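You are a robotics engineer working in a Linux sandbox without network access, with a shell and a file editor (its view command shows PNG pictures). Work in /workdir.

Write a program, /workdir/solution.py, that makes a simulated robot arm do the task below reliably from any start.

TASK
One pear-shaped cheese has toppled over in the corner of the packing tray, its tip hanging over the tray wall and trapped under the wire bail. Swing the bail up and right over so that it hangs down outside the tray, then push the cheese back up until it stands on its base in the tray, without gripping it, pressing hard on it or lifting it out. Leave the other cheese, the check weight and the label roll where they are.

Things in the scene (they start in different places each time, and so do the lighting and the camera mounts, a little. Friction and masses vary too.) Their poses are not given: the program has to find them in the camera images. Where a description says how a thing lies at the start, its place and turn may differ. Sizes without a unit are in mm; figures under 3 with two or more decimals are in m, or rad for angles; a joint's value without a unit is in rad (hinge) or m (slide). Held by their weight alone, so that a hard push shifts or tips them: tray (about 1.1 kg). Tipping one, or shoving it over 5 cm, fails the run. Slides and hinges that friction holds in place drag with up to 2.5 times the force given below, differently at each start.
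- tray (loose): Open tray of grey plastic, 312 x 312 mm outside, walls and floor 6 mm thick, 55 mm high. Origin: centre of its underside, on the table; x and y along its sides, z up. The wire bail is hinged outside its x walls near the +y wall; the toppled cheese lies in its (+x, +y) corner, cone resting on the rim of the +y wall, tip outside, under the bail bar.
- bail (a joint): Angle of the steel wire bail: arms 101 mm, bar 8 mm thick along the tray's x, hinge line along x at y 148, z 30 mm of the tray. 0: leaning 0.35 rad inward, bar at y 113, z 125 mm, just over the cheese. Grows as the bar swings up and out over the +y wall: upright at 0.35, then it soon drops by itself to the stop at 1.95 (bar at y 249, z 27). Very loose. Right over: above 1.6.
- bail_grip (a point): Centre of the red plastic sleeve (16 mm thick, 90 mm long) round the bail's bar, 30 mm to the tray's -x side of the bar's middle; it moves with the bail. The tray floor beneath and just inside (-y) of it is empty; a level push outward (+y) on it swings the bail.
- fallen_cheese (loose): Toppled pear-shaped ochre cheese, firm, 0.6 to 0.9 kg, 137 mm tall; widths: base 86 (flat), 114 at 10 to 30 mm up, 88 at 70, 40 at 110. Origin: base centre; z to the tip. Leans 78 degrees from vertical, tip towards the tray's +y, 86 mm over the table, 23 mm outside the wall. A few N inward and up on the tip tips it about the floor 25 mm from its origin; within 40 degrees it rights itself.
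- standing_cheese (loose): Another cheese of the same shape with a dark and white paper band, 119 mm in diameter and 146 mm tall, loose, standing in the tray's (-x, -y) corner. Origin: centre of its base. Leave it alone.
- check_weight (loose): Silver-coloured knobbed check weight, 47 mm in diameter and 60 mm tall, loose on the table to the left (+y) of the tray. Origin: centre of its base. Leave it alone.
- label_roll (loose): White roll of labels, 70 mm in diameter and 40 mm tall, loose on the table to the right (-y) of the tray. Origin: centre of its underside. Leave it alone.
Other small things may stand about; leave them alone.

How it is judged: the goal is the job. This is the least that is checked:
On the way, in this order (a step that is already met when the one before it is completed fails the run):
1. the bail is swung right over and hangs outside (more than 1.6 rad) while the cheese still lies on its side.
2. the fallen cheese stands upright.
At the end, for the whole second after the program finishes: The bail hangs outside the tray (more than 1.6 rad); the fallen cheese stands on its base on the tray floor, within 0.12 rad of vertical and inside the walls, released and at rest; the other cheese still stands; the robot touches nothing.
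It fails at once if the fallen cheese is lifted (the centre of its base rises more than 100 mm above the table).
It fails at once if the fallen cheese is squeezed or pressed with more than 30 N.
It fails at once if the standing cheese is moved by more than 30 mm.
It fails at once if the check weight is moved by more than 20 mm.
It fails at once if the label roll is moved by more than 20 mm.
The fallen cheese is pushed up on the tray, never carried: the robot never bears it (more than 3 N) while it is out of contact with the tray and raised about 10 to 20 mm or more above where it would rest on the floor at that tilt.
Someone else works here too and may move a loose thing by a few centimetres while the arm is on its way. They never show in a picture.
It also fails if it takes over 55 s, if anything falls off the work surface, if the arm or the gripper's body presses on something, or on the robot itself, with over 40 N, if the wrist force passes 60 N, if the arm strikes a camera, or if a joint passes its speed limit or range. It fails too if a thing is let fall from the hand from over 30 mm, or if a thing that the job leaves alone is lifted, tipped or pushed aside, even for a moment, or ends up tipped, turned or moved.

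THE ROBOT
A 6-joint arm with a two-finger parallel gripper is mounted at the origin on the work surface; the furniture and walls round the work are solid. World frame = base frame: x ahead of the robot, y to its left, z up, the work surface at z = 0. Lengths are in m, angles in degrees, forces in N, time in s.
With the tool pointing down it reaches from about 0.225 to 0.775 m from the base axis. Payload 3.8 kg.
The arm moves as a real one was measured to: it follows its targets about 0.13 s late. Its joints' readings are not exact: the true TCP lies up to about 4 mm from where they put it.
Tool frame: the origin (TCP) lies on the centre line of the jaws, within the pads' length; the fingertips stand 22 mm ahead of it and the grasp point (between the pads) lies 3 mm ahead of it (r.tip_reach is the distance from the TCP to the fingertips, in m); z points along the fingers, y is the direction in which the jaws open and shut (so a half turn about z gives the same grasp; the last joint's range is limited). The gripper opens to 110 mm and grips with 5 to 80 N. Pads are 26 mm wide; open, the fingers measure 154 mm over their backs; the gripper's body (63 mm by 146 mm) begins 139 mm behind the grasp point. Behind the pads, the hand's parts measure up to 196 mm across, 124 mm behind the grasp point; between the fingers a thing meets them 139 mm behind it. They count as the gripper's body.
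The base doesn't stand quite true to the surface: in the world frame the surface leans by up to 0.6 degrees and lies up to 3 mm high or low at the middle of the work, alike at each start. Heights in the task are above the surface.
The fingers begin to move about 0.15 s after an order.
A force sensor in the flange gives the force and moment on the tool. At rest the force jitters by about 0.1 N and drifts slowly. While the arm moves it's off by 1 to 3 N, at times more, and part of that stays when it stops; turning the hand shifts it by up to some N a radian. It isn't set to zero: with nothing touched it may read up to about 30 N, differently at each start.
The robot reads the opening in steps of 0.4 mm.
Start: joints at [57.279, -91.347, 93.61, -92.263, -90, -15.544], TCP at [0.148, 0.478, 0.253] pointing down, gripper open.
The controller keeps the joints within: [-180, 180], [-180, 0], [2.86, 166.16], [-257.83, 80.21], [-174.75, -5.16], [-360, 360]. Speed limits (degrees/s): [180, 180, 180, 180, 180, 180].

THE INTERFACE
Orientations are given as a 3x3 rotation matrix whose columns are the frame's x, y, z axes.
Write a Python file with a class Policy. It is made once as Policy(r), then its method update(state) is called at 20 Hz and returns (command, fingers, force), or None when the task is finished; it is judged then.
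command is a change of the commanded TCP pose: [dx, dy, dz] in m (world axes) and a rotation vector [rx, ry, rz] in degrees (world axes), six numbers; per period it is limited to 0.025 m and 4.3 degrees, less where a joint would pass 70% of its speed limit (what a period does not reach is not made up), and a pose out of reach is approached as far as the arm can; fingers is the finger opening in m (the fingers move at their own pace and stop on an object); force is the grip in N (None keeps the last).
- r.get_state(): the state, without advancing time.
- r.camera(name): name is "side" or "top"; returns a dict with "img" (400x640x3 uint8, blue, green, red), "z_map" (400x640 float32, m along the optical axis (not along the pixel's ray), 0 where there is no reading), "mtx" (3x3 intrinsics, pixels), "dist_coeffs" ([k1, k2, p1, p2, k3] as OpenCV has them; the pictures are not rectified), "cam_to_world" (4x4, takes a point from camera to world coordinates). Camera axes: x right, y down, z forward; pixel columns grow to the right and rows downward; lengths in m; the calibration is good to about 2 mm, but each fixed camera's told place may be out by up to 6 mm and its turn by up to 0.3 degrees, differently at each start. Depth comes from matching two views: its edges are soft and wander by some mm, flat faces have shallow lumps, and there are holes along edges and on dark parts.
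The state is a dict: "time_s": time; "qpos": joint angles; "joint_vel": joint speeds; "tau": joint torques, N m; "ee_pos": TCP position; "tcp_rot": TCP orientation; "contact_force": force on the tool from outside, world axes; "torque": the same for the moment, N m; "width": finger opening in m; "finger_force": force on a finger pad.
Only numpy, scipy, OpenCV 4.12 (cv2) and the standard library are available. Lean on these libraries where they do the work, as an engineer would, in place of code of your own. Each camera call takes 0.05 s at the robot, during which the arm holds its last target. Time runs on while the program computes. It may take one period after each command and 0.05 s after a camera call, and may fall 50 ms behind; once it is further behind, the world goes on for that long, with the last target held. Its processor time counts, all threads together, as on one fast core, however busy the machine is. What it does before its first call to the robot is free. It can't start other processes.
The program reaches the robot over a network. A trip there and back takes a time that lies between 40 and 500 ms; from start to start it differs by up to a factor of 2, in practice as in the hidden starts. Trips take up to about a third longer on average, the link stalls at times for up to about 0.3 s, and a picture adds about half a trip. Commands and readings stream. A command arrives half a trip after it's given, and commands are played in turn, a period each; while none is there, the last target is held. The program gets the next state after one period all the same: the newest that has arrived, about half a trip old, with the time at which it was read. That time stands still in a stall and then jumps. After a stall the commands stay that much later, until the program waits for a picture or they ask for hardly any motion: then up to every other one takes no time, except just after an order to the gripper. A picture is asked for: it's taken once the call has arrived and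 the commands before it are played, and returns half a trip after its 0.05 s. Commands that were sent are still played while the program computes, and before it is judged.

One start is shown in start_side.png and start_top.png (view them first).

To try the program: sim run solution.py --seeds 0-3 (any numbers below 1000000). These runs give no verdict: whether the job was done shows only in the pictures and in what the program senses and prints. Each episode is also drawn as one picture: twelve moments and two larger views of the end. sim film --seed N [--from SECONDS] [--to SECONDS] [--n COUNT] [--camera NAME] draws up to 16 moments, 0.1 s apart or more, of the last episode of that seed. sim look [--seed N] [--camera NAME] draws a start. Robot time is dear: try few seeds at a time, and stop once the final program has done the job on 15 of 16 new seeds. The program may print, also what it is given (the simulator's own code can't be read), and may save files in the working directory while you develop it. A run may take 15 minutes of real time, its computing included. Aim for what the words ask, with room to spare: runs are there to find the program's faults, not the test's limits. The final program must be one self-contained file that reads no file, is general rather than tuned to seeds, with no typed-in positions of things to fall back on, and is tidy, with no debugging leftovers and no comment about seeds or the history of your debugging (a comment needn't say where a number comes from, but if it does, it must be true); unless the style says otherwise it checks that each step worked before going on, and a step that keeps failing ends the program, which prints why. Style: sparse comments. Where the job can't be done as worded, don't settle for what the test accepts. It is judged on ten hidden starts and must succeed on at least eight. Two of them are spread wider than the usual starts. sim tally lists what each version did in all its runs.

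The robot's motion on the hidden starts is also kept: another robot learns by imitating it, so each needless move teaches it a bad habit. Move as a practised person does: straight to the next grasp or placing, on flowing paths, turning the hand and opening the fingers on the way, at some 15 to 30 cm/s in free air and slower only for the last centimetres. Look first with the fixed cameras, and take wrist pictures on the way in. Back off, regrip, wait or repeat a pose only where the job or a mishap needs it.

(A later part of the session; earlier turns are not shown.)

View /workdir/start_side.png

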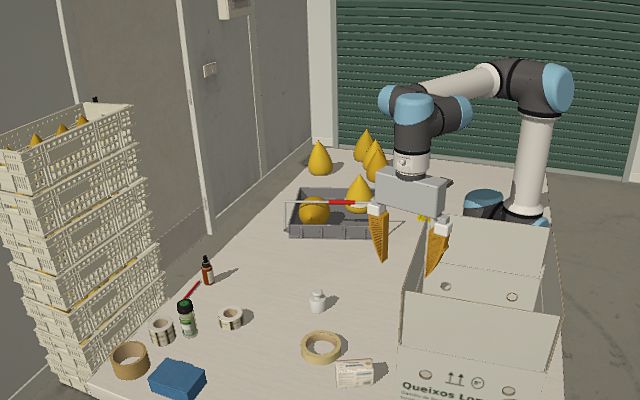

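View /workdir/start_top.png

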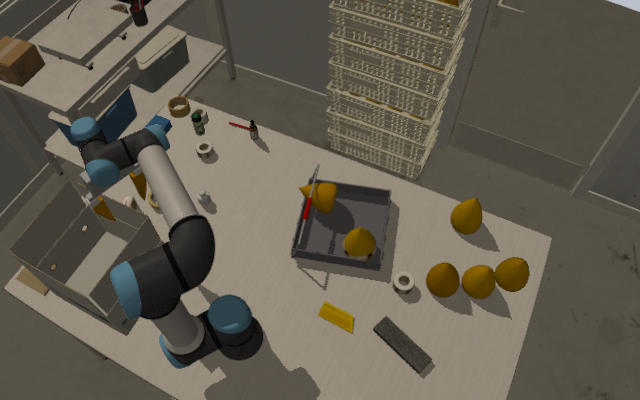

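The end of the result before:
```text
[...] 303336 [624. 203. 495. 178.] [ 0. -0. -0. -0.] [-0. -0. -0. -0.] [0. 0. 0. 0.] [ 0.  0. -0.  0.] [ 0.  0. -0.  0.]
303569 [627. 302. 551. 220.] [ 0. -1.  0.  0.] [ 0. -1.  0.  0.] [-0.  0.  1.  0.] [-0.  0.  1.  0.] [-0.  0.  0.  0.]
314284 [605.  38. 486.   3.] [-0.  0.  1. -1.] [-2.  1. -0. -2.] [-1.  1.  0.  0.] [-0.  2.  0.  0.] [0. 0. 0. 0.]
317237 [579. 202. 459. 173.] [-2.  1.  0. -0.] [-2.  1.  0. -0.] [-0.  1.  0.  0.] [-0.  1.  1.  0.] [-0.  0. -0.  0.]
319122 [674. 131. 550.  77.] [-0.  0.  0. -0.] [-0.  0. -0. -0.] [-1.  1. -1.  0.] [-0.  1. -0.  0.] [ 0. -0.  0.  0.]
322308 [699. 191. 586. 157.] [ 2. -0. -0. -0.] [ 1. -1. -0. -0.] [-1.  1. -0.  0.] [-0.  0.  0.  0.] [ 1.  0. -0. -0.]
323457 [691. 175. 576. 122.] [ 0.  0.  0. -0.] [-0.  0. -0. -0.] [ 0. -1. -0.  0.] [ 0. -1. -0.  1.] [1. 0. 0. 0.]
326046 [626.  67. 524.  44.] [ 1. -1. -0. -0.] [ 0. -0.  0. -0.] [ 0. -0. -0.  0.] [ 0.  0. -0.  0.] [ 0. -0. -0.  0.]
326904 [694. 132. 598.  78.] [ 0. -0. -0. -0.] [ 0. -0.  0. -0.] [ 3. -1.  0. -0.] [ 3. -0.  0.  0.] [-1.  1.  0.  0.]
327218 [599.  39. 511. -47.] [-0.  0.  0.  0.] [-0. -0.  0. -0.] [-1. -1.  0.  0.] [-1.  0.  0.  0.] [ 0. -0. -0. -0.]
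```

```bash
cd /workdir; t(){ echo "=== $2"; (cat solution.py dbg_tail.py inj.py; echo "NF=0;MK=0;$2") > dbg.py; sim run dbg.py --seeds $1 | grep -v -e drawn -e printed -e '^1 run'; }
t 12 "NF=3;D=(-.03,.02,0)"; t 16 "MK=3;MD=(.011,0,.005)"; t 17 "MK=3;MD=(-.011,-.006,0)"; cat solution.py
```

```text
=== NF=3;D=(-.03,.02,0)
seed 12: ran (12.07 s)
  peaks (forces smoothed over 0.04 s; joint_speed as a share of its limit): {'wrist_N': 1.95, 'joint_speed': 0.32}
       fit 1.3[597, 644] [640.3 125.8  66.9] [669.4 210.9  85.9] 78.1
    t 0.00 2 tray [557.8  60. ] -13.7 tip [669.4 210.9  85.9] loc [ 72.6 173.1  85.9] [-5.1 78.1]
       fit 1.2[591] [641.9 127.2  65.4] [666.7 213.7  84.6] 77.9
    t 3.00 1 tray [558.9  61.3] -13.6 tip [669.4 210.9  85.9] loc [ 72.1 171.5  85.9] [-5.2 78.1]
       fit 1.4[625, 699] [671.2 104.4  65. ] [698.1 190.7  82.3] 79.2
      bail 1.9
    t 5.79 2 tray [589.7  40. ] -13.6 tip [698.1 190.7  82.3] loc [ 69.8 172.   82.3] [-3.7 79.2]
       fit 1.3[630, 744] 2.7[124, 608] [646.3   8.9  50.2] [645.6   4.5 142.1] 2.8
       fit 1.5[634, 742] [644.7   7.7  53.3] [645.9  -1.7 144.8] 5.9
       fit 1.5[628, 764] [646.8   9.6  50.4] [646.2   4.5 142.3] 3.2
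       fit 1.2[631, 746] [647.4  10.9  49.3] [646.5  10.2 141.3] 0.7
       fit 1.3[641, 751] [647.    8.5  50.9] [646.1   2.8 142.7] 3.6
       fit 1.5[631, 737] [646.2   9.8  50.8] [646.    5.7 142.7] 2.5
    Done: the bail hangs outside and the cheese stands in the tray.
    t 9.08 12 tray [589.7  40. ] -13.6 tip [646.    5.7 142.7] loc [ 62.8 -20.1 142.7] [190.5   2.5]
    id 322308 Fmax 4.5 minq3 53
=== MK=3;MD=(.011,0,.005)
seed 16: ran (11.23 s)
  peaks (forces smoothed over 0.04 s; joint_speed as a share of its limit): {'wrist_N': 2.02, 'joint_speed': 0.34}
       fit 1.2[617, 512] [530.1 -89.1  64.1] [519.5   0.1  83.9] 77.5
    t 0.00 2 tray [ 472.3 -179.4] 7.9 tip [519.5   0.1  83.9] loc [ 71.5 171.3  83.9] [-1.1 77.5]
       fit 1.0[471] [527.7 -87.3  66.7] [512.9   1.4  86.2] 77.7
    t 3.58 1 tray [ 470.3 -181.4] 6.4 tip [519.5   0.1  83.9] loc [ 69.2 174.8  83.9] [ 0.4 77.5]
       fit 1.2[699] [531.5 -90.9  62.8] [525.2  -1.1  82.1] 77.9
      bail 1.9249999999999998
    t 6.22 2 tray [ 470.3 -181.4] 6.4 tip [519.5   0.1  83.9] loc [ 69.2 174.8  83.9] [ 0.4 77.5]
       fit 1.2[698, 670] 2.5[246, 585] [ 543.  -190.3   49.8] [ 543.5 -190.6  141.8] 0.3
       fit 1.2[689, 677] [ 544.5 -190.2   48.7] [ 544.5 -190.9  140.7] 0.4
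    Done: the bail hangs outside and the cheese stands in the tray.
    t 9.29 4 tray [ 470.3 -181.4] 6.4 tip [ 544.5 -190.9  140.7] loc [ 72.7 -17.8 140.7] [-183.9    0.4]
    id 329445 Fmax 4.3 minq3 91
=== MK=3;MD=(-.011,-.006,0)
seed 17: ran (11.33 s)
  peaks (forces smoothed over 0.04 s; joint_speed as a share of its limit): {'wrist_N': 2.0, 'joint_speed': 0.25}
       fit 1.2[606, 577] [669.  -14.   65.4] [677.   75.5  85.2] 77.6
    t 0.00 2 tray [592.9 -95.6] -6.6 tip [677.   75.5  85.2] loc [ 63.9 179.6  85.2] [ 1.5 77.6]
       fit 1.1[556] [668.5 -16.   65.4] [679.7  73.3  84.5] 78.1
    t 3.52 1 tray [593.3 -95.1] -6.9 tip [677.   75.5  85.2] loc [ 62.6 179.4  85.2] [ 1.8 77.6]
       fit 1.3[681, 531] [668.9 -13.1  64.5] [677.5  76.6  83.4] 78.2
      bail 1.9249999999999998
    t 6.17 2 tray [593.3 -95.1] -6.9 tip [677.   75.5  85.2] loc [ 62.6 179.4  85.2] [ 1.8 77.6]
       fit 1.2[701, 677] 2.1[699, 677] [ 656.4 -115.1   48.8] [ 657.  -116.6  140.8] 1.0
       fit 1.3[695, 678] [ 656.6 -113.8   47.1] [ 659.3 -119.3  138.9] 3.8
    Done: the bail hangs outside and the cheese stands in the tray.
    t 9.41 4 tray [593.3 -95.1] -6.9 tip [ 659.3 -119.3  138.9] loc [ 68.5 -16.  138.9] [-146.     3.8]
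    id 306301 Fmax 4.2 minq3 69
"""Swing the tray's bail over, then tip the toppled cheese upright with the shut fingers."""
import cv2
import numpy as np
from scipy.interpolate import interp1d
from scipy.ndimage import gaussian_filter1d
from scipy.optimize import least_squares
from scipy.spatial import ConvexHull
from scipy.spatial.transform import Rotation

UP = np.array([0.0, 0.0, 1.0])

# Tray frame
FLOOR, RIM, WALL = 0.006, 0.055, 0.153
HINGE = np.array([-0.030, 0.148, 0.030])
BAIL_ARM, BAIL_UPRIGHT, BAIL_OVER, BAIL_STOP = 0.101, 0.35, 1.65, 1.95
SLEEVE_LENGTH, SLEEVE_RADIUS = 0.090, 0.008

# Cheese frame: (radius, height)
PROFILE = np.array([(43, 0), (56, 10), (57, 30), (52, 50), (44, 70), (33, 90), (20, 110), (1, 137)]) / 1000
FACETS = ConvexHull(np.vstack([PROFILE, PROFILE * (-1, 1)])).equations
SKIN = np.array([(r * np.cos(a), r * np.sin(a), h) for r, h in PROFILE for a in np.arange(32) * np.pi / 16])
CHEESE_HEIGHT = PROFILE[-1, 1]
LYING, RELEASE, STANDING = np.radians(78), np.radians(30), 0.12
ROLL_BACK = 0.045

# The shut fingers form a flat paddle. A pose is the paddle's centre and its ZXY Euler angles.
HAND_DOWN = Rotation.from_matrix([[0, -1, 0], [-1, 0, 0], [0, 0, -1]])
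PADDLE_TO_TIPS, PADDLE_HALF_THICKNESS, PADDLE_TO_WRIST = 0.038, 0.013, 0.30
FINGERS = np.array([(x * 0.025, y * half, z) for x in (-1, 1) for y in (-1, 1)
                    for half, z in ((0.018, 0.050), (0.052, -0.035), (0.052, -0.090))])
SCOOP = np.radians([-20, 3])
WRIST_REACH, CLEAR_HEIGHT = 0.82, 0.225

PERIOD = 0.05
FAST, NEAR, PUSH, TURN_RATE = 0.28, 0.17, 0.09, np.radians(50)
GRIP, FORCE_LIMIT = 10.0, 15.0
TRIES = 3
MISFIT_LIMIT = 2.0
CAMERAS = ("top", "side")

# (paddle centre in the tray frame, speed)
BAIL_APPROACH = [((-0.060, 0.060, CLEAR_HEIGHT), FAST), ((-0.045, 0.042, 0.185), FAST), ((-0.040, 0.040, 0.138), NEAR)]
BAIL_SWEEP = [((-0.033, 0.080, 0.138), NEAR), ((-0.030, 0.140, 0.138), PUSH),
              ((-0.028, 0.205, 0.122), NEAR), ((0.010, 0.222, 0.108), NEAR)]


class Failure(Exception):
    """Ends the program."""


class Setback(Exception):
    """Ends one try at a step."""


def unit(v):
    return v / np.linalg.norm(v)


def grow(mask, pixels):
    disc = cv2.getStructuringElement(cv2.MORPH_ELLIPSE, (2 * pixels + 1,) * 2)
    return cv2.dilate(mask.astype(np.uint8), disc) > 0


class Tray:
    def __init__(self, sleeve, yaw):
        """From the sleeve's centre with the bail at angle 0."""
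        self.sleeve, self.yaw = sleeve, yaw
        self.rot = Rotation.from_euler("z", yaw).as_matrix()
        self.origin = sleeve - self.rot @ self.bar(0.0)

    @staticmethod
    def bar(angle):
        return HINGE + BAIL_ARM * np.array([0, np.sin(angle - BAIL_UPRIGHT), np.cos(angle - BAIL_UPRIGHT)])

    def world(self, p):
        return self.origin + np.asarray(p) @ self.rot.T

    def local(self, p):
        return (p - self.origin) @ self.rot


class Cheese:
    def __init__(self, params):
        """Params: base centre, then the level rotation vector that leans the axis."""
        self.params = np.asarray(params)
        self.base = self.params[:3]
        self.rot = cv2.Rodrigues(np.r_[self.params[3:], 0.0])[0]
        self.axis = self.rot[:, 2]
        self.tip = self.base + CHEESE_HEIGHT * self.axis
        self.middle = self.base + 0.045 * self.axis
        self.lean = np.hypot(*self.params[3:])
        self.yaw = np.arctan2(-self.axis[0], self.axis[1])

    @classmethod
    def placed(cls, middle, yaw, lean):
        turn = -lean * np.array([np.cos(yaw), np.sin(yaw)])
        return cls(np.r_[middle - cls(np.r_[0, 0, 0, turn]).middle, turn])

    def distance(self, points):
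        x, y, z = ((points - self.base) @ self.rot).T
        return (FACETS @ np.array([np.hypot(x, y), z, np.ones_like(z)])).max(0)


class View:
    """One picture; shift corrects the camera's told place."""

    def __init__(self, shot, shift, fingers):
        self.mtx, self.dist, self.depth = shot["mtx"], shot["dist_coeffs"], shot["z_map"]
        self.rot = shot["cam_to_world"][:3, :3]
        self.eye = shot["cam_to_world"][:3, 3] + shift
        hue, sat, val = cv2.split(cv2.cvtColor(shot["img"], cv2.COLOR_BGR2HSV))
        hand = cv2.fillConvexPoly(np.zeros_like(hue), cv2.convexHull(self.pixels(fingers)), 1) > 0
        # Glare washes colours out, so saturation is judged against the strongest nearby.
        strongest = cv2.dilate(cv2.blur(sat, (3, 3)), np.ones((41, 41), np.uint8))
        vivid = (sat > np.clip(strongest // 2, int(np.median(sat[::8, ::8])) + 35, 120)) & (val > 30)
        self.red = vivid & ((hue < 7) | (hue > 171))
        self.ochre = vivid & (hue > 12) & (hue < 33) & ~hand
        self.solid = np.argwhere(~grow(~self.ochre, 1) & (self.depth > 0))
        self.cloud = self.points(self.solid) if len(self.solid) else np.empty((0, 3))

    def project(self, points):
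        p = (points - self.eye) @ self.rot
        return p[:, :2] / p[:, 2:]

    def pixels(self, points):
        p = (points - self.eye) @ self.rot
        uv = cv2.projectPoints(p, np.zeros(3), np.zeros(3), self.mtx, self.dist)[0][:, 0]
        return np.clip(np.rint(uv), 0, np.array(self.depth.shape[::-1]) - 1).astype(np.int32)

    def rays(self, cells):
        """World rays of unit depth through (row, column) cells."""
        xy = cv2.undistortPoints(cells[:, None, ::-1].astype(float), self.mtx, self.dist)[:, 0]
        return np.c_[xy, np.ones(len(xy))] @ self.rot.T

    def points(self, cells):
        return self.eye + self.rays(cells) * self.depth[tuple(cells.T)][:, None]

    def table_height(self, tray):
        p = self.points(np.argwhere(self.depth[::4, ::4] > 0) * 4)
        out = np.abs(tray.local(p)[:, :2]).max(1)
        return np.median(p[(out > 0.19) & (out < 0.33) & (np.abs(p[:, 2]) < 0.03), 2])

    def sleeves(self):
        """Tray poses for the red streaks that could be the whole sleeve at bail angle 0."""
        count, labels, stats, _ = cv2.connectedComponentsWithStats(self.red.astype(np.uint8))
        for i in range(1, count):
            if stats[i, cv2.CC_STAT_AREA] < 30:
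                continue
            rays = self.rays(np.argwhere(labels == i))
            p = self.eye + rays * ((Tray.bar(0.0)[2] - self.eye[2]) / rays[:, 2:])
            line = cv2.fitLine(self.project(p).astype(np.float32), cv2.DIST_L2, 0, 1e-4, 1e-4).ravel()
            along = unit(np.cross(np.cross(rays.mean(0), self.rot[:, :2] @ line[:2]), UP))
            length = np.sqrt(12) * np.std(p @ along)
            if abs(length - SLEEVE_LENGTH) < 0.018:
                for x, y, _ in (along, -along):
                    yield Tray(p.mean(0), np.arctan2(y, x))


class Sighting:
    """The surface points and outline of the ochre patch whose points pass `wanted`."""
    COMPASS = np.array([(np.cos(a), np.sin(a)) for a in np.arange(32) * np.pi / 16]).T

    def __init__(self, view, wanted):
        self.view = view
        keep = wanted(view.cloud)
        self.points = view.cloud[keep]
        self.usable = len(self.points) > 120
        if self.usable:
            own, other = np.zeros((2,) + view.depth.shape, bool)
            own[tuple(view.solid[keep].T)] = True
            other[tuple(view.solid[~keep].T)] = True
            other = ~grow(~other, 1)
            rays = view.rays(np.argwhere(view.ochre & grow(own, 5) & ~grow(other, 6)))
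            self.extent = (view.project(view.eye + rays) @ self.COMPASS).max(0)

    def rough_middle(self):
        centre = self.points.mean(0)
        return centre + 0.035 * unit(centre - self.view.eye)

    def misfit(self, cheese):
        extent = (self.view.project(cheese.base + SKIN @ cheese.rot.T) @ self.COMPASS).max(0)
        outline = (self.extent - extent) * np.linalg.norm(cheese.middle - self.view.eye)
        # An outline that falls well short of the model is merely hidden there.
        return np.r_[np.maximum(outline, -0.005) / 0.0015, cheese.distance(self.points[::4]) / 0.003]


def fit_cheese(sightings, guess, floor=FLOOR, lean=None):
    """The cheese resting on the floor that best explains the sightings, and its mean misfit."""
    def misfit(params):
        cheese = Cheese(params)
        lowest = cheese.base[2] + (SKIN @ cheese.rot[2]).min()
        known = [(lowest - floor) / 0.002, 0.0 if lean is None else (cheese.lean - lean) / 0.02]
        return np.concatenate([s.misfit(cheese) for s in sightings] + [np.repeat(known, 10)])

    fit = least_squares(misfit, guess.params, x_scale=[0.01] * 3 + [0.2] * 2, loss="soft_l1", ftol=1e-3, max_nfev=25)
    return Cheese(fit.x), np.mean(np.abs(fit.fun))


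def find_cheese(views, guesses):
    found = []
    for cheese in guesses:
        lean = None
        for margin in (0.04, 0.02):
            sightings = [s for s in (Sighting(view, around(cheese, margin)) for view in views) if s.usable]
            if not sightings:
                break
            cheese, misfit = fit_cheese(sightings, cheese, lean=lean)
            lean = LYING if abs(cheese.lean - LYING) < 0.2 else None
        else:
            if misfit < MISFIT_LIMIT:
                found.append((misfit, cheese))
    return min(found, key=lambda pair: pair[0])[1] if found else None


def in_corner(tray):
    def wanted(points):
        p = tray.local(points)
        return np.all((p > (-0.02, -0.02, 0.02)) & (p < (0.17, 0.21, 0.16)), axis=1)
    return wanted


def around(cheese, margin):
    return lambda points: cheese.distance(points) < margin


def bail_angle(view, tray):
    """The angle that puts the sleeve nearest to red pixels, or None if it is not seen."""
    angles = np.linspace(0, BAIL_STOP, 40)
    span = np.outer(np.linspace(-0.5, 0.5, 15), (SLEEVE_LENGTH, 0, 0))
    u, v = view.pixels(tray.world(np.vstack([Tray.bar(a) + span for a in angles]))).T
    to_red = cv2.distanceTransform((~view.red).astype(np.uint8), cv2.DIST_L2, 3)
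    gap = np.median(to_red[v, u].reshape(len(angles), -1), axis=1)
    return np.median(angles[gap == gap.min()]) if gap.min() < 8 else None


def hand_rotation(angles):
    return Rotation.from_euler("ZXY", angles) * HAND_DOWN


def paddle_pose(centre, yaw, tilt=0.0):
    """Far out, the paddle leans in its own plane to keep the wrist within reach."""
    wrist = centre - hand_rotation([yaw, tilt, 0]).apply(UP) * PADDLE_TO_WRIST
    lean = np.clip((np.hypot(*wrist[:2]) - WRIST_REACH) / PADDLE_TO_WRIST, 0, 0.35)
    return np.r_[centre, yaw, tilt, -lean]


def raised(pose):
    return np.r_[pose[:2], CLEAR_HEIGHT, pose[3:]]


def over_tray(tray, legs):
    return [(paddle_pose(tray.world(point), tray.yaw), speed) for point, speed in legs]


def meets_wall(tray, poses):
    poses = np.array(poses)
    tips = tray.local(poses[:, :3] + hand_rotation(poses[:, 3:]).apply(UP) * PADDLE_TO_TIPS)
    out = np.abs(tips[:, :2]).max(1)
    return np.any((np.abs(out - WALL) < 0.008) & (tips[:, 2] < RIM - 0.005))


def righting_path(cheese):
    """Paddle poses that follow the tip while the cheese rolls up on the floor."""
    out = unit(cheese.axis * (1, 1, 0))
    leans = np.linspace(cheese.lean, RELEASE, 25)
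    tip, poses = cheese.tip, []
    for lean, tilt in zip(leans, np.linspace(*SCOOP, len(leans))):
        face = out * np.cos(tilt) + UP * np.sin(tilt)
        poses.append(paddle_pose(tip + PADDLE_HALF_THICKNESS * face, cheese.yaw, tilt))
        outline = PROFILE @ np.array([[np.cos(lean), -np.sin(lean)], [np.sin(lean), np.cos(lean)]])
        ahead, above = outline[-1] - outline[outline[:, 1].argmin()]
        tip = tip + (leans[0] - leans[1]) * (ahead * UP - above * out)

    def beside(pose, outward, upward):
        return pose + np.r_[outward * out + upward * UP, 0, 0, 0]

    ready = beside(poses[0], 0.032, -0.002)
    stroke = [(pose, PUSH) for pose in [beside(poses[0], 0.008, -0.005)] + poses]
    return ready, stroke + [(beside(poses[-1], 0.015, 0.025), NEAR), (beside(poses[-1], 0.07, 0.11), FAST)]


class Policy:
    def __init__(self, r):
        self.r = r
        self.shifts = {name: np.zeros(3) for name in CAMERAS}
        self.state = self.pose = self.tray = self.cheese = None
        self.steps = self.run()

    def update(self, state):
        self.state = state
        try:
            command = next(self.steps, None)
        except Failure as why:
            print(f"Stopped: {why}")
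            return None
        return None if command is None else (command, 0.0, GRIP)

    def run(self):
        hand = Rotation.from_matrix(self.state["tcp_rot"])
        self.pose = np.r_[self.state["ee_pos"] - self.to_tcp(hand), (hand * HAND_DOWN.inv()).as_euler("ZXY")]
        self.survey()
        yield from self.insist(self.swing_bail)
        yield from self.insist(self.right_cheese)
        print("Done: the bail hangs outside and the cheese stands in the tray.")

    def insist(self, step):
        for attempt in range(TRIES):
            try:
                return (yield from step(again=attempt > 0))
            except Setback as why:
                print(f"Try {attempt + 1} failed: {why}")
                if self.pose[2] < CLEAR_HEIGHT:
                    yield from self.move([(raised(self.pose), NEAR)], guarded=False)
                if attempt + 1 == TRIES:
                    raise Failure(why)

    def swing_bail(self, again):
        if again:
            self.track(self.look())
        yield from self.move(over_tray(self.tray, BAIL_APPROACH))
        self.track(self.look(["side"]))
        ready, _ = righting_path(self.cheese)
        yield from self.move(over_tray(self.tray, BAIL_SWEEP) + [(ready, NEAR)])
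        top, side = self.look()
        before = self.cheese
        self.follow_cheese([top, side])
        if abs(self.cheese.lean - LYING) < 0.1:
            # It still lies on the rim, so the wall has gone wherever it has.
            self.tray = Tray(self.tray.sleeve + (self.cheese.middle - before.middle) * (1, 1, 0), self.tray.yaw)
        angle = bail_angle(side, self.tray)
        if angle is None or angle < BAIL_OVER:
            raise Setback("the bail is not seen hanging outside the tray")

    def right_cheese(self, again):
        if again:
            self.follow_cheese(self.look())
        if self.cheese.lean > RELEASE:
            ready, stroke = righting_path(self.cheese)
            if meets_wall(self.tray, [ready] + [pose for pose, _ in stroke]):
                raise Failure("the tray wall leaves no room for the fingers under the cheese's tip")
            if again:
                stroke = [(raised(ready), FAST), (ready, NEAR)] + stroke
            elif np.linalg.norm((ready - self.pose)[:3]) > 0.012:
                stroke = [(ready, NEAR)] + stroke
            yield from self.move(stroke)
        self.await_rest()
        if self.cheese.lean > STANDING:
            raise Setback(f"the cheese still leans {np.degrees(self.cheese.lean):.0f} degrees")
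        if np.abs(self.tray.local(self.cheese.base)[:2]).max() > WALL:
            raise Failure("the cheese stands outside the tray")

    def look(self, names=CAMERAS):
        spread = FINGERS + np.sign(FINGERS) * (0, self.state["width"] / 2, 0)
        fingers = self.pose[:3] + hand_rotation(self.pose[3:]).apply(spread)
        return [View(self.r.camera(name), self.shifts[name], fingers) for name in names]

    def survey(self):
        """Find tray and cheese, and bring the cameras to agree on the table and the cheese."""
        for _ in range(TRIES):
            views = self.look()
            cloud = np.vstack([view.cloud for view in views])
            trays = [tray for view in views for tray in view.sleeves()]
            if trays:
                self.tray = max(trays, key=lambda tray: in_corner(tray)(cloud).sum())
                sightings = [Sighting(view, in_corner(self.tray)) for view in views]
                if any(s.usable for s in sightings):
                    break
        else:
            raise Failure("no bail with a toppled cheese under it is seen")
        middles = {}
        for name, view, seen in zip(CAMERAS, views, sightings):
            table = view.table_height(self.tray)
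            self.shifts[name][2] = -table
            if seen.usable:
                guess = Cheese.placed(seen.rough_middle(), self.tray.yaw, LYING)
                middles[name] = fit_cheese([seen], guess, FLOOR + table, LYING)[0].middle - table * UP
        agreed = np.mean(list(middles.values()), axis=0)
        for name, view in zip(CAMERAS, views):
            self.shifts[name][:2] = (agreed - middles.get(name, agreed))[:2]
            view.eye += self.shifts[name]
            view.cloud += self.shifts[name]
        self.cheese = find_cheese(views, [Cheese.placed(agreed, self.tray.yaw, LYING)])
        if self.cheese is None:
            raise Failure("the thing under the bail does not look like the cheese")
        self.follow_tray(views)

    def track(self, views):
        before = self.tray
        self.follow_tray(views)
        carried = Cheese.placed(self.tray.world(before.local(self.cheese.middle)),
                                self.cheese.yaw + self.tray.yaw - before.yaw, self.cheese.lean)
        self.follow_cheese(views, carried)

    def follow_tray(self, views):
        seen = [t for view in views for t in view.sleeves()
                if np.linalg.norm(t.sleeve - self.tray.sleeve) < 0.09 and abs(t.yaw - self.tray.yaw) < 0.5]
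        if seen:
            self.tray = Tray(np.mean([t.sleeve for t in seen], axis=0), np.mean([t.yaw for t in seen]))

    def follow_cheese(self, views, guess=None):
        """The first, clearest estimate is kept unless the cheese has plainly moved."""
        seen = find_cheese(views, [guess or self.cheese])
        if seen is None:
            return
        # The side camera may see the cheese end-on, so by itself it cannot tell a turn.
        turned = len(views) > 1 and np.linalg.norm(seen.tip - self.cheese.tip) > 0.015
        if turned or np.linalg.norm(seen.middle - self.cheese.middle) > 0.006:
            self.cheese = seen

    def await_rest(self):
        upright = Cheese(np.r_[(self.cheese.base - ROLL_BACK * self.cheese.axis)[:2], FLOOR, 0, 0])
        last = None
        for _ in range(12):
            seen = find_cheese(self.look(), [last] if last else [upright, self.cheese])
            if seen and last and np.linalg.norm(seen.tip - last.tip) < 0.005:
                self.cheese = seen
                return
            last = seen
        raise Failure("the cheese is not seen at rest after the push")

    def to_tcp(self, hand):
        return hand.apply(UP) * (PADDLE_TO_TIPS - self.r.tip_reach)

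    def move(self, legs, guarded=True):
        """Stream one smooth motion through (pose, speed) legs; back off if it meets resistance."""
        poses = np.array([self.pose] + [pose for pose, _ in legs])
        change = np.diff(poses, axis=0)
        spans = np.maximum(np.linalg.norm(change[:, :3], axis=1) / [speed for _, speed in legs],
                           np.linalg.norm(change[:, 3:], axis=1) / TURN_RATE)
        times = np.r_[0, np.cumsum(spans + 1e-6)]
        ticks = np.arange(-5, np.ceil(times[-1] / PERIOD) + 6) * PERIOD
        path = interp1d(times, poses, axis=0)(np.clip(ticks, 0, times[-1]))
        path = gaussian_filter1d(path, 2.5, axis=0, mode="nearest", truncate=2)
        hands = hand_rotation(path[:, 3:])
        commands = np.c_[np.diff(path[:, :3] + self.to_tcp(hands), axis=0),
                         (hands[1:] * hands[:-1].inv()).as_rotvec(degrees=True)]
        free = np.array(self.state["contact_force"])
        for i, command in enumerate(commands):
            self.pose = path[i + 1]
            yield command
            if guarded and np.linalg.norm(self.state["contact_force"] - free) > FORCE_LIMIT:
                yield from self.move([(path[max(i - 10, 0)], FAST)], guarded=False)
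                raise Setback("the hand met unexpected resistance")
```

```bash
cd /workdir; cat > rock.py <<'E'
import pickle,cv2,numpy as np,solution as S
np.set_printoptions(precision=2,suppress=True,linewidth=200)
for k,m in((322308,(646,9,50)),(301997,(634,-54,50)),(303336,(560,20,50)),(303569,(675,110,50)),(306301,(656,-114,50)),(303187,(629,-2,50)),(302256,(567,119,50))):
    sh,_=pickle.load(open(f'data/r{k}.pkl','rb'));o=[]
    for n,c,_,_ in sh[6 if k in(303336,303569) else 5:]:
        if n!='top':continue
        v=S.View(c,0,np.zeros((3,3)));u,w=v.pixels(np.array([m])/1e3)[0]
        _,L,_,C=cv2.connectedComponentsWithStats(v.ochre.astype('u1'));o.append(C[L[w,u]]*3.6)
    print(k,*(np.array(o)-o[-1]))
E
python3 rock.py
```

```text
322308 [ 0.02 -0.2 ] [-0.05 -0.08] [-0.14  0.14] [-0.25  0.09] [-0.22  0.02] [0. 0.]
301997 [-0.12  0.07] [0.01 0.08] [-0.05  0.03] [0.08 0.05] [0. 0.]
303336 [ 0.29 -0.14] [ 0.22 -0.12] [0.28 0.07] [ 0.19 -0.08] [ 0.12 -0.12] [ 0.26 -0.04] [ 0.12 -0.05] [0. 0.]
303569 [0.02 0.11] [0.02 0.03] [-0.06  0.05] [0.   0.08] [-0.04  0.17] [0. 0.] [ 0.03 -0.06] [0. 0.]
306301 [0.12 0.09] [0. 0.]
303187 [-0.13 -0.24] [-0.11  0.04] [0. 0.]
302256 [-0.01 -0.18] [-0.11 -0.07] [0. 0.]
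```

```bash
cd /workdir; python3 - <<'E'
s=open('solution.py').read()
def rep(a,b):
    global s
    assert s.count(a)==1,a; s=s.replace(a,b)
rep("SLEEVE_LENGTH, SLEEVE_RADIUS = 0.090, 0.008","SLEEVE_LENGTH = 0.090")
rep('''            rays = view.rays(np.argwhere(view.ochre & grow(own, 5) & ~grow(other, 6)))
            self.extent = (view.project(view.eye + rays) @ self.COMPASS).max(0)
''','''            cells = np.argwhere(view.ochre & grow(own, 5) & ~grow(other, 6))
            self.centroid = cells.mean(0)
            self.extent = (view.project(view.eye + view.rays(cells)) @ self.COMPASS).max(0)
''')
rep("def bail_angle",'''def stayed_still(cheese, earlier, later):
    pairs = [[Sighting(view, around(cheese, 0.03)) for view in pair] for pair in zip(earlier, later)]
    drifts = [np.linalg.norm(a.centroid - b.centroid) for a, b in pairs if a.usable and b.usable]
    return max(drifts, default=np.inf) < STILL_PIXELS


def bail_angle''')
rep("MISFIT_LIMIT = 2.0","MISFIT_LIMIT, STILL_PIXELS = 2.0, 0.4")
rep('''        last = None
        for _ in range(12):
            seen = find_cheese(self.look(), [last] if last else [upright, self.cheese])
            if seen and last and np.linalg.norm(seen.tip - last.tip) < 0.005:
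                self.cheese = seen
                return
            last = seen
''','''        views = self.look()
        for _ in range(10):
            earlier, views = views, self.look()
            seen = find_cheese(views, [upright, self.cheese])
            if seen and stayed_still(seen, earlier, views):
                self.cheese = seen
                return
''')
rep('''        seen = find_cheese(views, [guess or self.cheese])
        if seen is None:
            return
''','''        guess = guess or self.cheese
        seen = find_cheese(views, [guess]) or guess
''')
open('solution.py','w').write(s)
E
sim run solution.py --seeds 100-107 | grep -v printed
```

```text
seed 100: ran (11.27 s)
  peaks (forces smoothed over 0.04 s; joint_speed as a share of its limit): {'wrist_N': 2.8, 'joint_speed': 0.25}
    Done: the bail hangs outside and the cheese stands in the tray.
seed 101: ran (11.28 s)
  peaks (forces smoothed over 0.04 s; joint_speed as a share of its limit): {'wrist_N': 2.02, 'joint_speed': 0.26}
    Done: the bail hangs outside and the cheese stands in the tray.
seed 102: ran (10.76 s)
  peaks (forces smoothed over 0.04 s; joint_speed as a share of its limit): {'wrist_N': 1.82, 'joint_speed': 0.23}
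    Done: the bail hangs outside and the cheese stands in the tray.
seed 103: ran (11.41 s)
  peaks (forces smoothed over 0.04 s; joint_speed as a share of its limit): {'wrist_N': 1.84, 'joint_speed': 0.28}
    Done: the bail hangs outside and the cheese stands in the tray.
seed 104: ran (10.35 s)
  peaks (forces smoothed over 0.04 s; joint_speed as a share of its limit): {'wrist_N': 2.01, 'joint_speed': 0.26}
    Done: the bail hangs outside and the cheese stands in the tray.
seed 105: ran (10.81 s)
  peaks (forces smoothed over 0.04 s; joint_speed as a share of its limit): {'wrist_N': 2.16, 'joint_speed': 0.28}
    Done: the bail hangs outside and the cheese stands in the tray.
seed 106: ran (11.04 s)
  peaks (forces smoothed over 0.04 s; joint_speed as a share of its limit): {'wrist_N': 2.69, 'joint_speed': 0.27}
    Done: the bail hangs outside and the cheese stands in the tray.
seed 107: ran (10.75 s)
  peaks (forces smoothed over 0.04 s; joint_speed as a share of its limit): {'wrist_N': 2.36, 'joint_speed': 0.27}
    Done: the bail hangs outside and the cheese stands in the tray.
seed 100 drawn, picture: /workdir/pics/film_32_100.png
seed 101 drawn, picture: /workdir/pics/film_32_101.png
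seed 102 drawn, picture: /workdir/pics/film_32_102.png
seed 103 drawn, picture: /workdir/pics/film_32_103.png
seed 104 drawn, picture: /workdir/pics/film_32_104.png
seed 105 drawn, picture: /workdir/pics/film_32_105.png
seed 106 drawn, picture: /workdir/pics/film_32_106.png
seed 107 drawn, picture: /workdir/pics/film_32_107.png
8 run
```

```bash
cd /workdir; sim run solution.py --seeds 108-115 | grep -v -e printed -e drawn; python3 - <<'E'
import cv2,glob,numpy as np
T=[]
for s in range(100,116):
    im=cv2.imread(glob.glob(f'pics/film_*_{s}.png')[0])
    f=lambda a:cv2.resize(a,(310,290),interpolation=cv2.INTER_CUBIC)
    t=np.hstack([f(im[80:185,90:205]),f(im[835:1045,780:1010]),f(im[800:1030,165:425])]);cv2.putText(t,str(s),(4,20),0,.7,(0,255,255),2);T.append(t)
for n,t in(('a',T[:8]),('b',T[8:])): cv2.imwrite(n+'.png',np.hstack([np.vstack(t[:4]),np.vstack(t[4:])]))
E
sim tally
```

View /workdir/a.png

View /workdir/b.png

```text
seed 108: ran (11.32 s)
  peaks (forces smoothed over 0.04 s; joint_speed as a share of its limit): {'wrist_N': 2.01, 'joint_speed': 0.26}
    Done: the bail hangs outside and the cheese stands in the tray.
seed 109: ran (10.71 s)
  peaks (forces smoothed over 0.04 s; joint_speed as a share of its limit): {'wrist_N': 1.97, 'joint_speed': 0.27}
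    Done: the bail hangs outside and the cheese stands in the tray.
seed 110: ran (10.99 s)
  peaks (forces smoothed over 0.04 s; joint_speed as a share of its limit): {'wrist_N': 2.29, 'joint_speed': 0.28}
    Done: the bail hangs outside and the cheese stands in the tray.
seed 111: ran (10.73 s)
  peaks (forces smoothed over 0.04 s; joint_speed as a share of its limit): {'wrist_N': 2.23, 'joint_speed': 0.27}
    Done: the bail hangs outside and the cheese stands in the tray.
seed 112: ran (10.5 s)
  peaks (forces smoothed over 0.04 s; joint_speed as a share of its limit): {'wrist_N': 1.81, 'joint_speed': 0.24}
    Done: the bail hangs outside and the cheese stands in the tray.
seed 113: ran (11.32 s)
  peaks (forces smoothed over 0.04 s; joint_speed as a share of its limit): {'wrist_N': 2.65, 'joint_speed': 0.29}
    Done: the bail hangs outside and the cheese stands in the tray.
seed 114: ran (10.62 s)
  peaks (forces smoothed over 0.04 s; joint_speed as a share of its limit): {'wrist_N': 1.87, 'joint_speed': 0.3}
    Done: the bail hangs outside and the cheese stands in the tray.
seed 115: ran (11.28 s)
  peaks (forces smoothed over 0.04 s; joint_speed as a share of its limit): {'wrist_N': 1.81, 'joint_speed': 0.32}
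    Done: the bail hangs outside and the cheese stands in the tray.
8 run
versions 1-2: 7 runs
version 3, dbg.py: 2 runs, on seeds 0-1; peak wrist force 2 N, highest fall 4 mm, largest shift of a thing to be left alone 0 mm
version 4, dbg.py: 6 runs, on seeds 2-7; peak wrist force 3 N, highest fall 4 mm, largest shift of a thing to be left alone 0 mm
version 5, dbg.py: 1 runs, on seeds 10; peak wrist force 3 N, highest fall 4 mm, largest shift of a thing to be left alone 0 mm
version 6, dbg.py: 1 runs, on seeds 11; peak wrist force 2 N, highest fall 3 mm, largest shift of a thing to be left alone 0 mm
version 7, dbg.py: 1 runs, on seeds 12; peak wrist force 2 N, highest fall 0 mm, largest shift of a thing to be left alone 0 mm
version 8, dbg.py: 1 runs, on seeds 13; peak wrist force 3 N, highest fall 3 mm, largest shift of a thing to be left alone 0 mm
version 9, dbg.py: 1 runs, on seeds 14; peak wrist force 2 N, highest fall 3 mm, largest shift of a thing to be left alone 0 mm
version 10, dbg.py: 1 runs, on seeds 15; peak wrist force 2 N, highest fall 3 mm, largest shift of a thing to be left alone 0 mm
version 11, dbg.py: 1 runs, on seeds 12; peak wrist force 2 N, highest fall 3 mm, largest shift of a thing to be left alone 0 mm
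version 12, dbg.py: 1 runs, on seeds 16; peak wrist force 2 N, highest fall 4 mm, largest shift of a thing to be left alone 0 mm
version 13, dbg.py: 1 runs, on seeds 17; peak wrist force 2 N, highest fall 4 mm, largest shift of a thing to be left alone 0 mm
version 14, solution.py as it stands: 16 runs, on seeds 100-115; peak wrist force 3 N, highest fall 5 mm, largest shift of a thing to be left alone 0 mm
```

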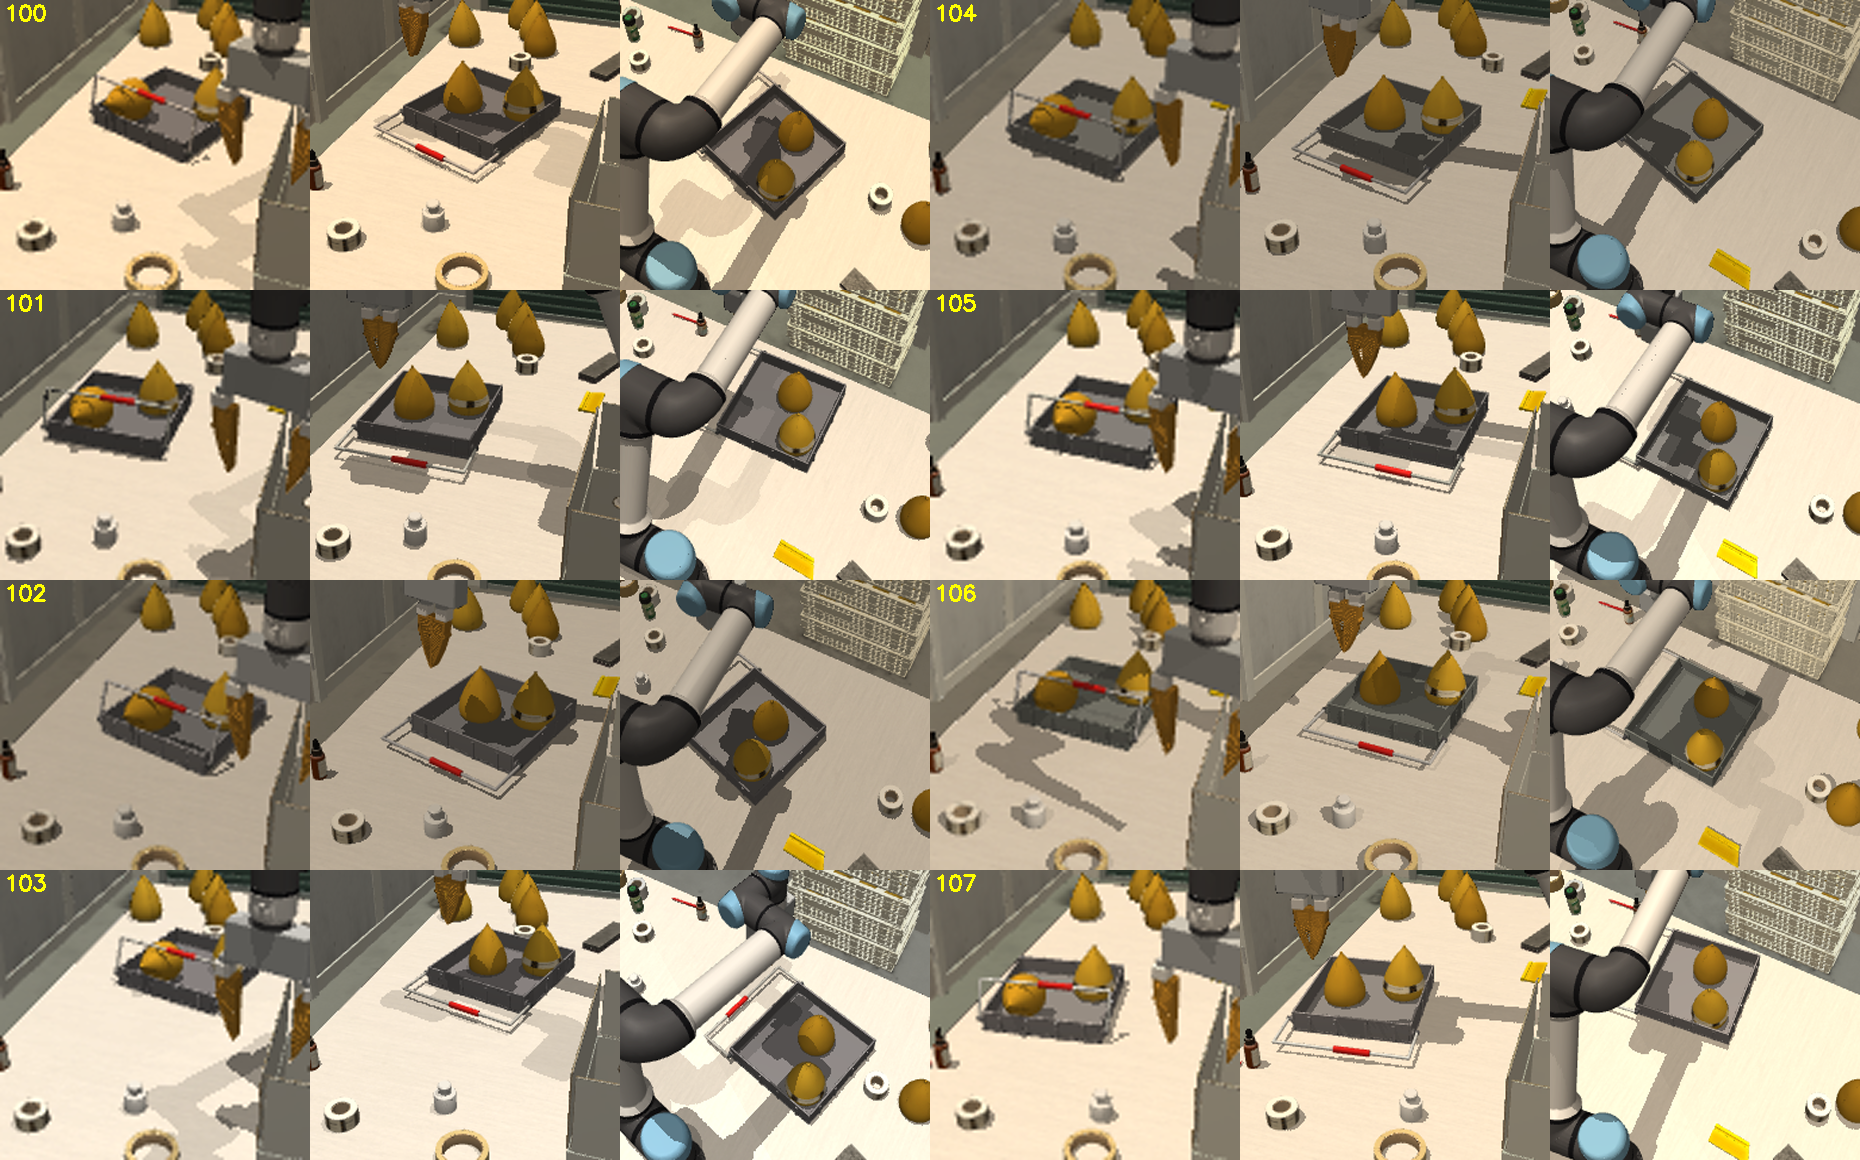

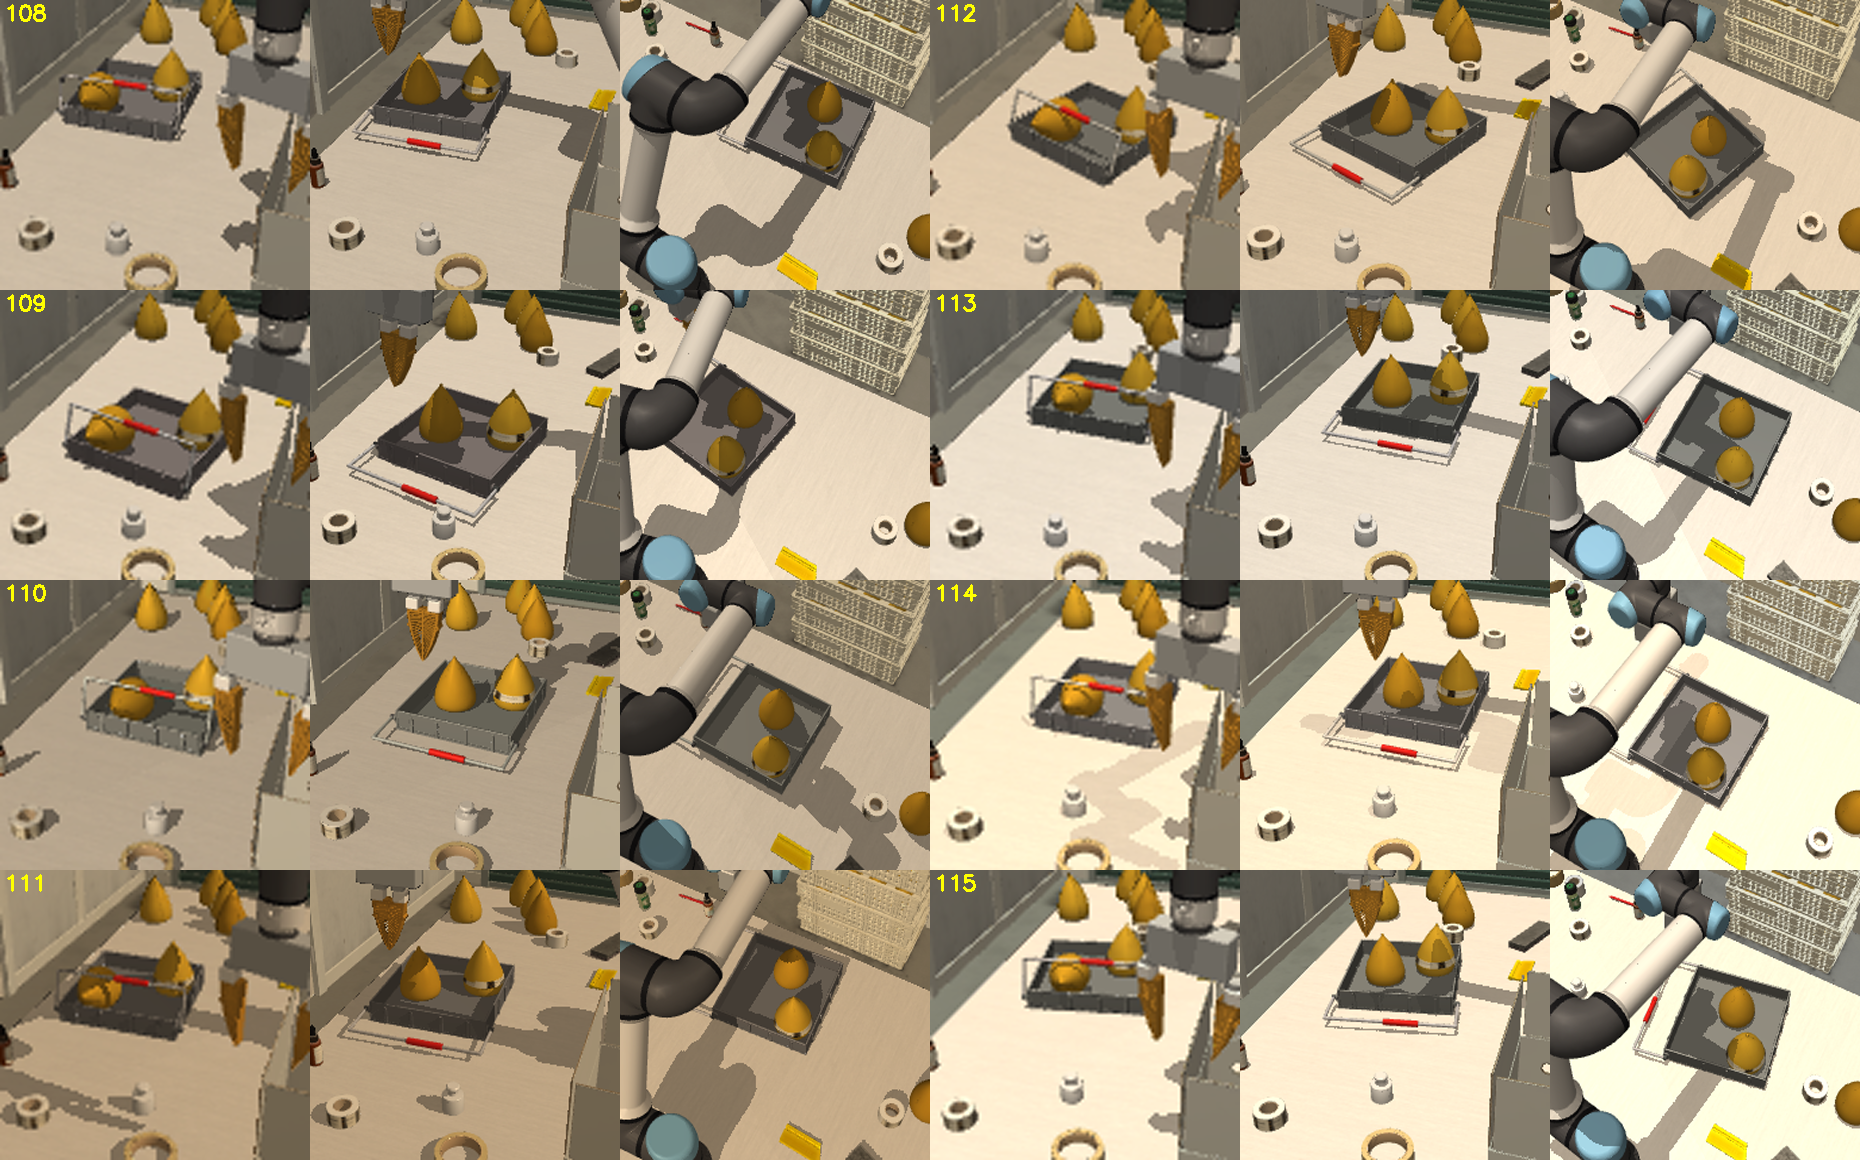

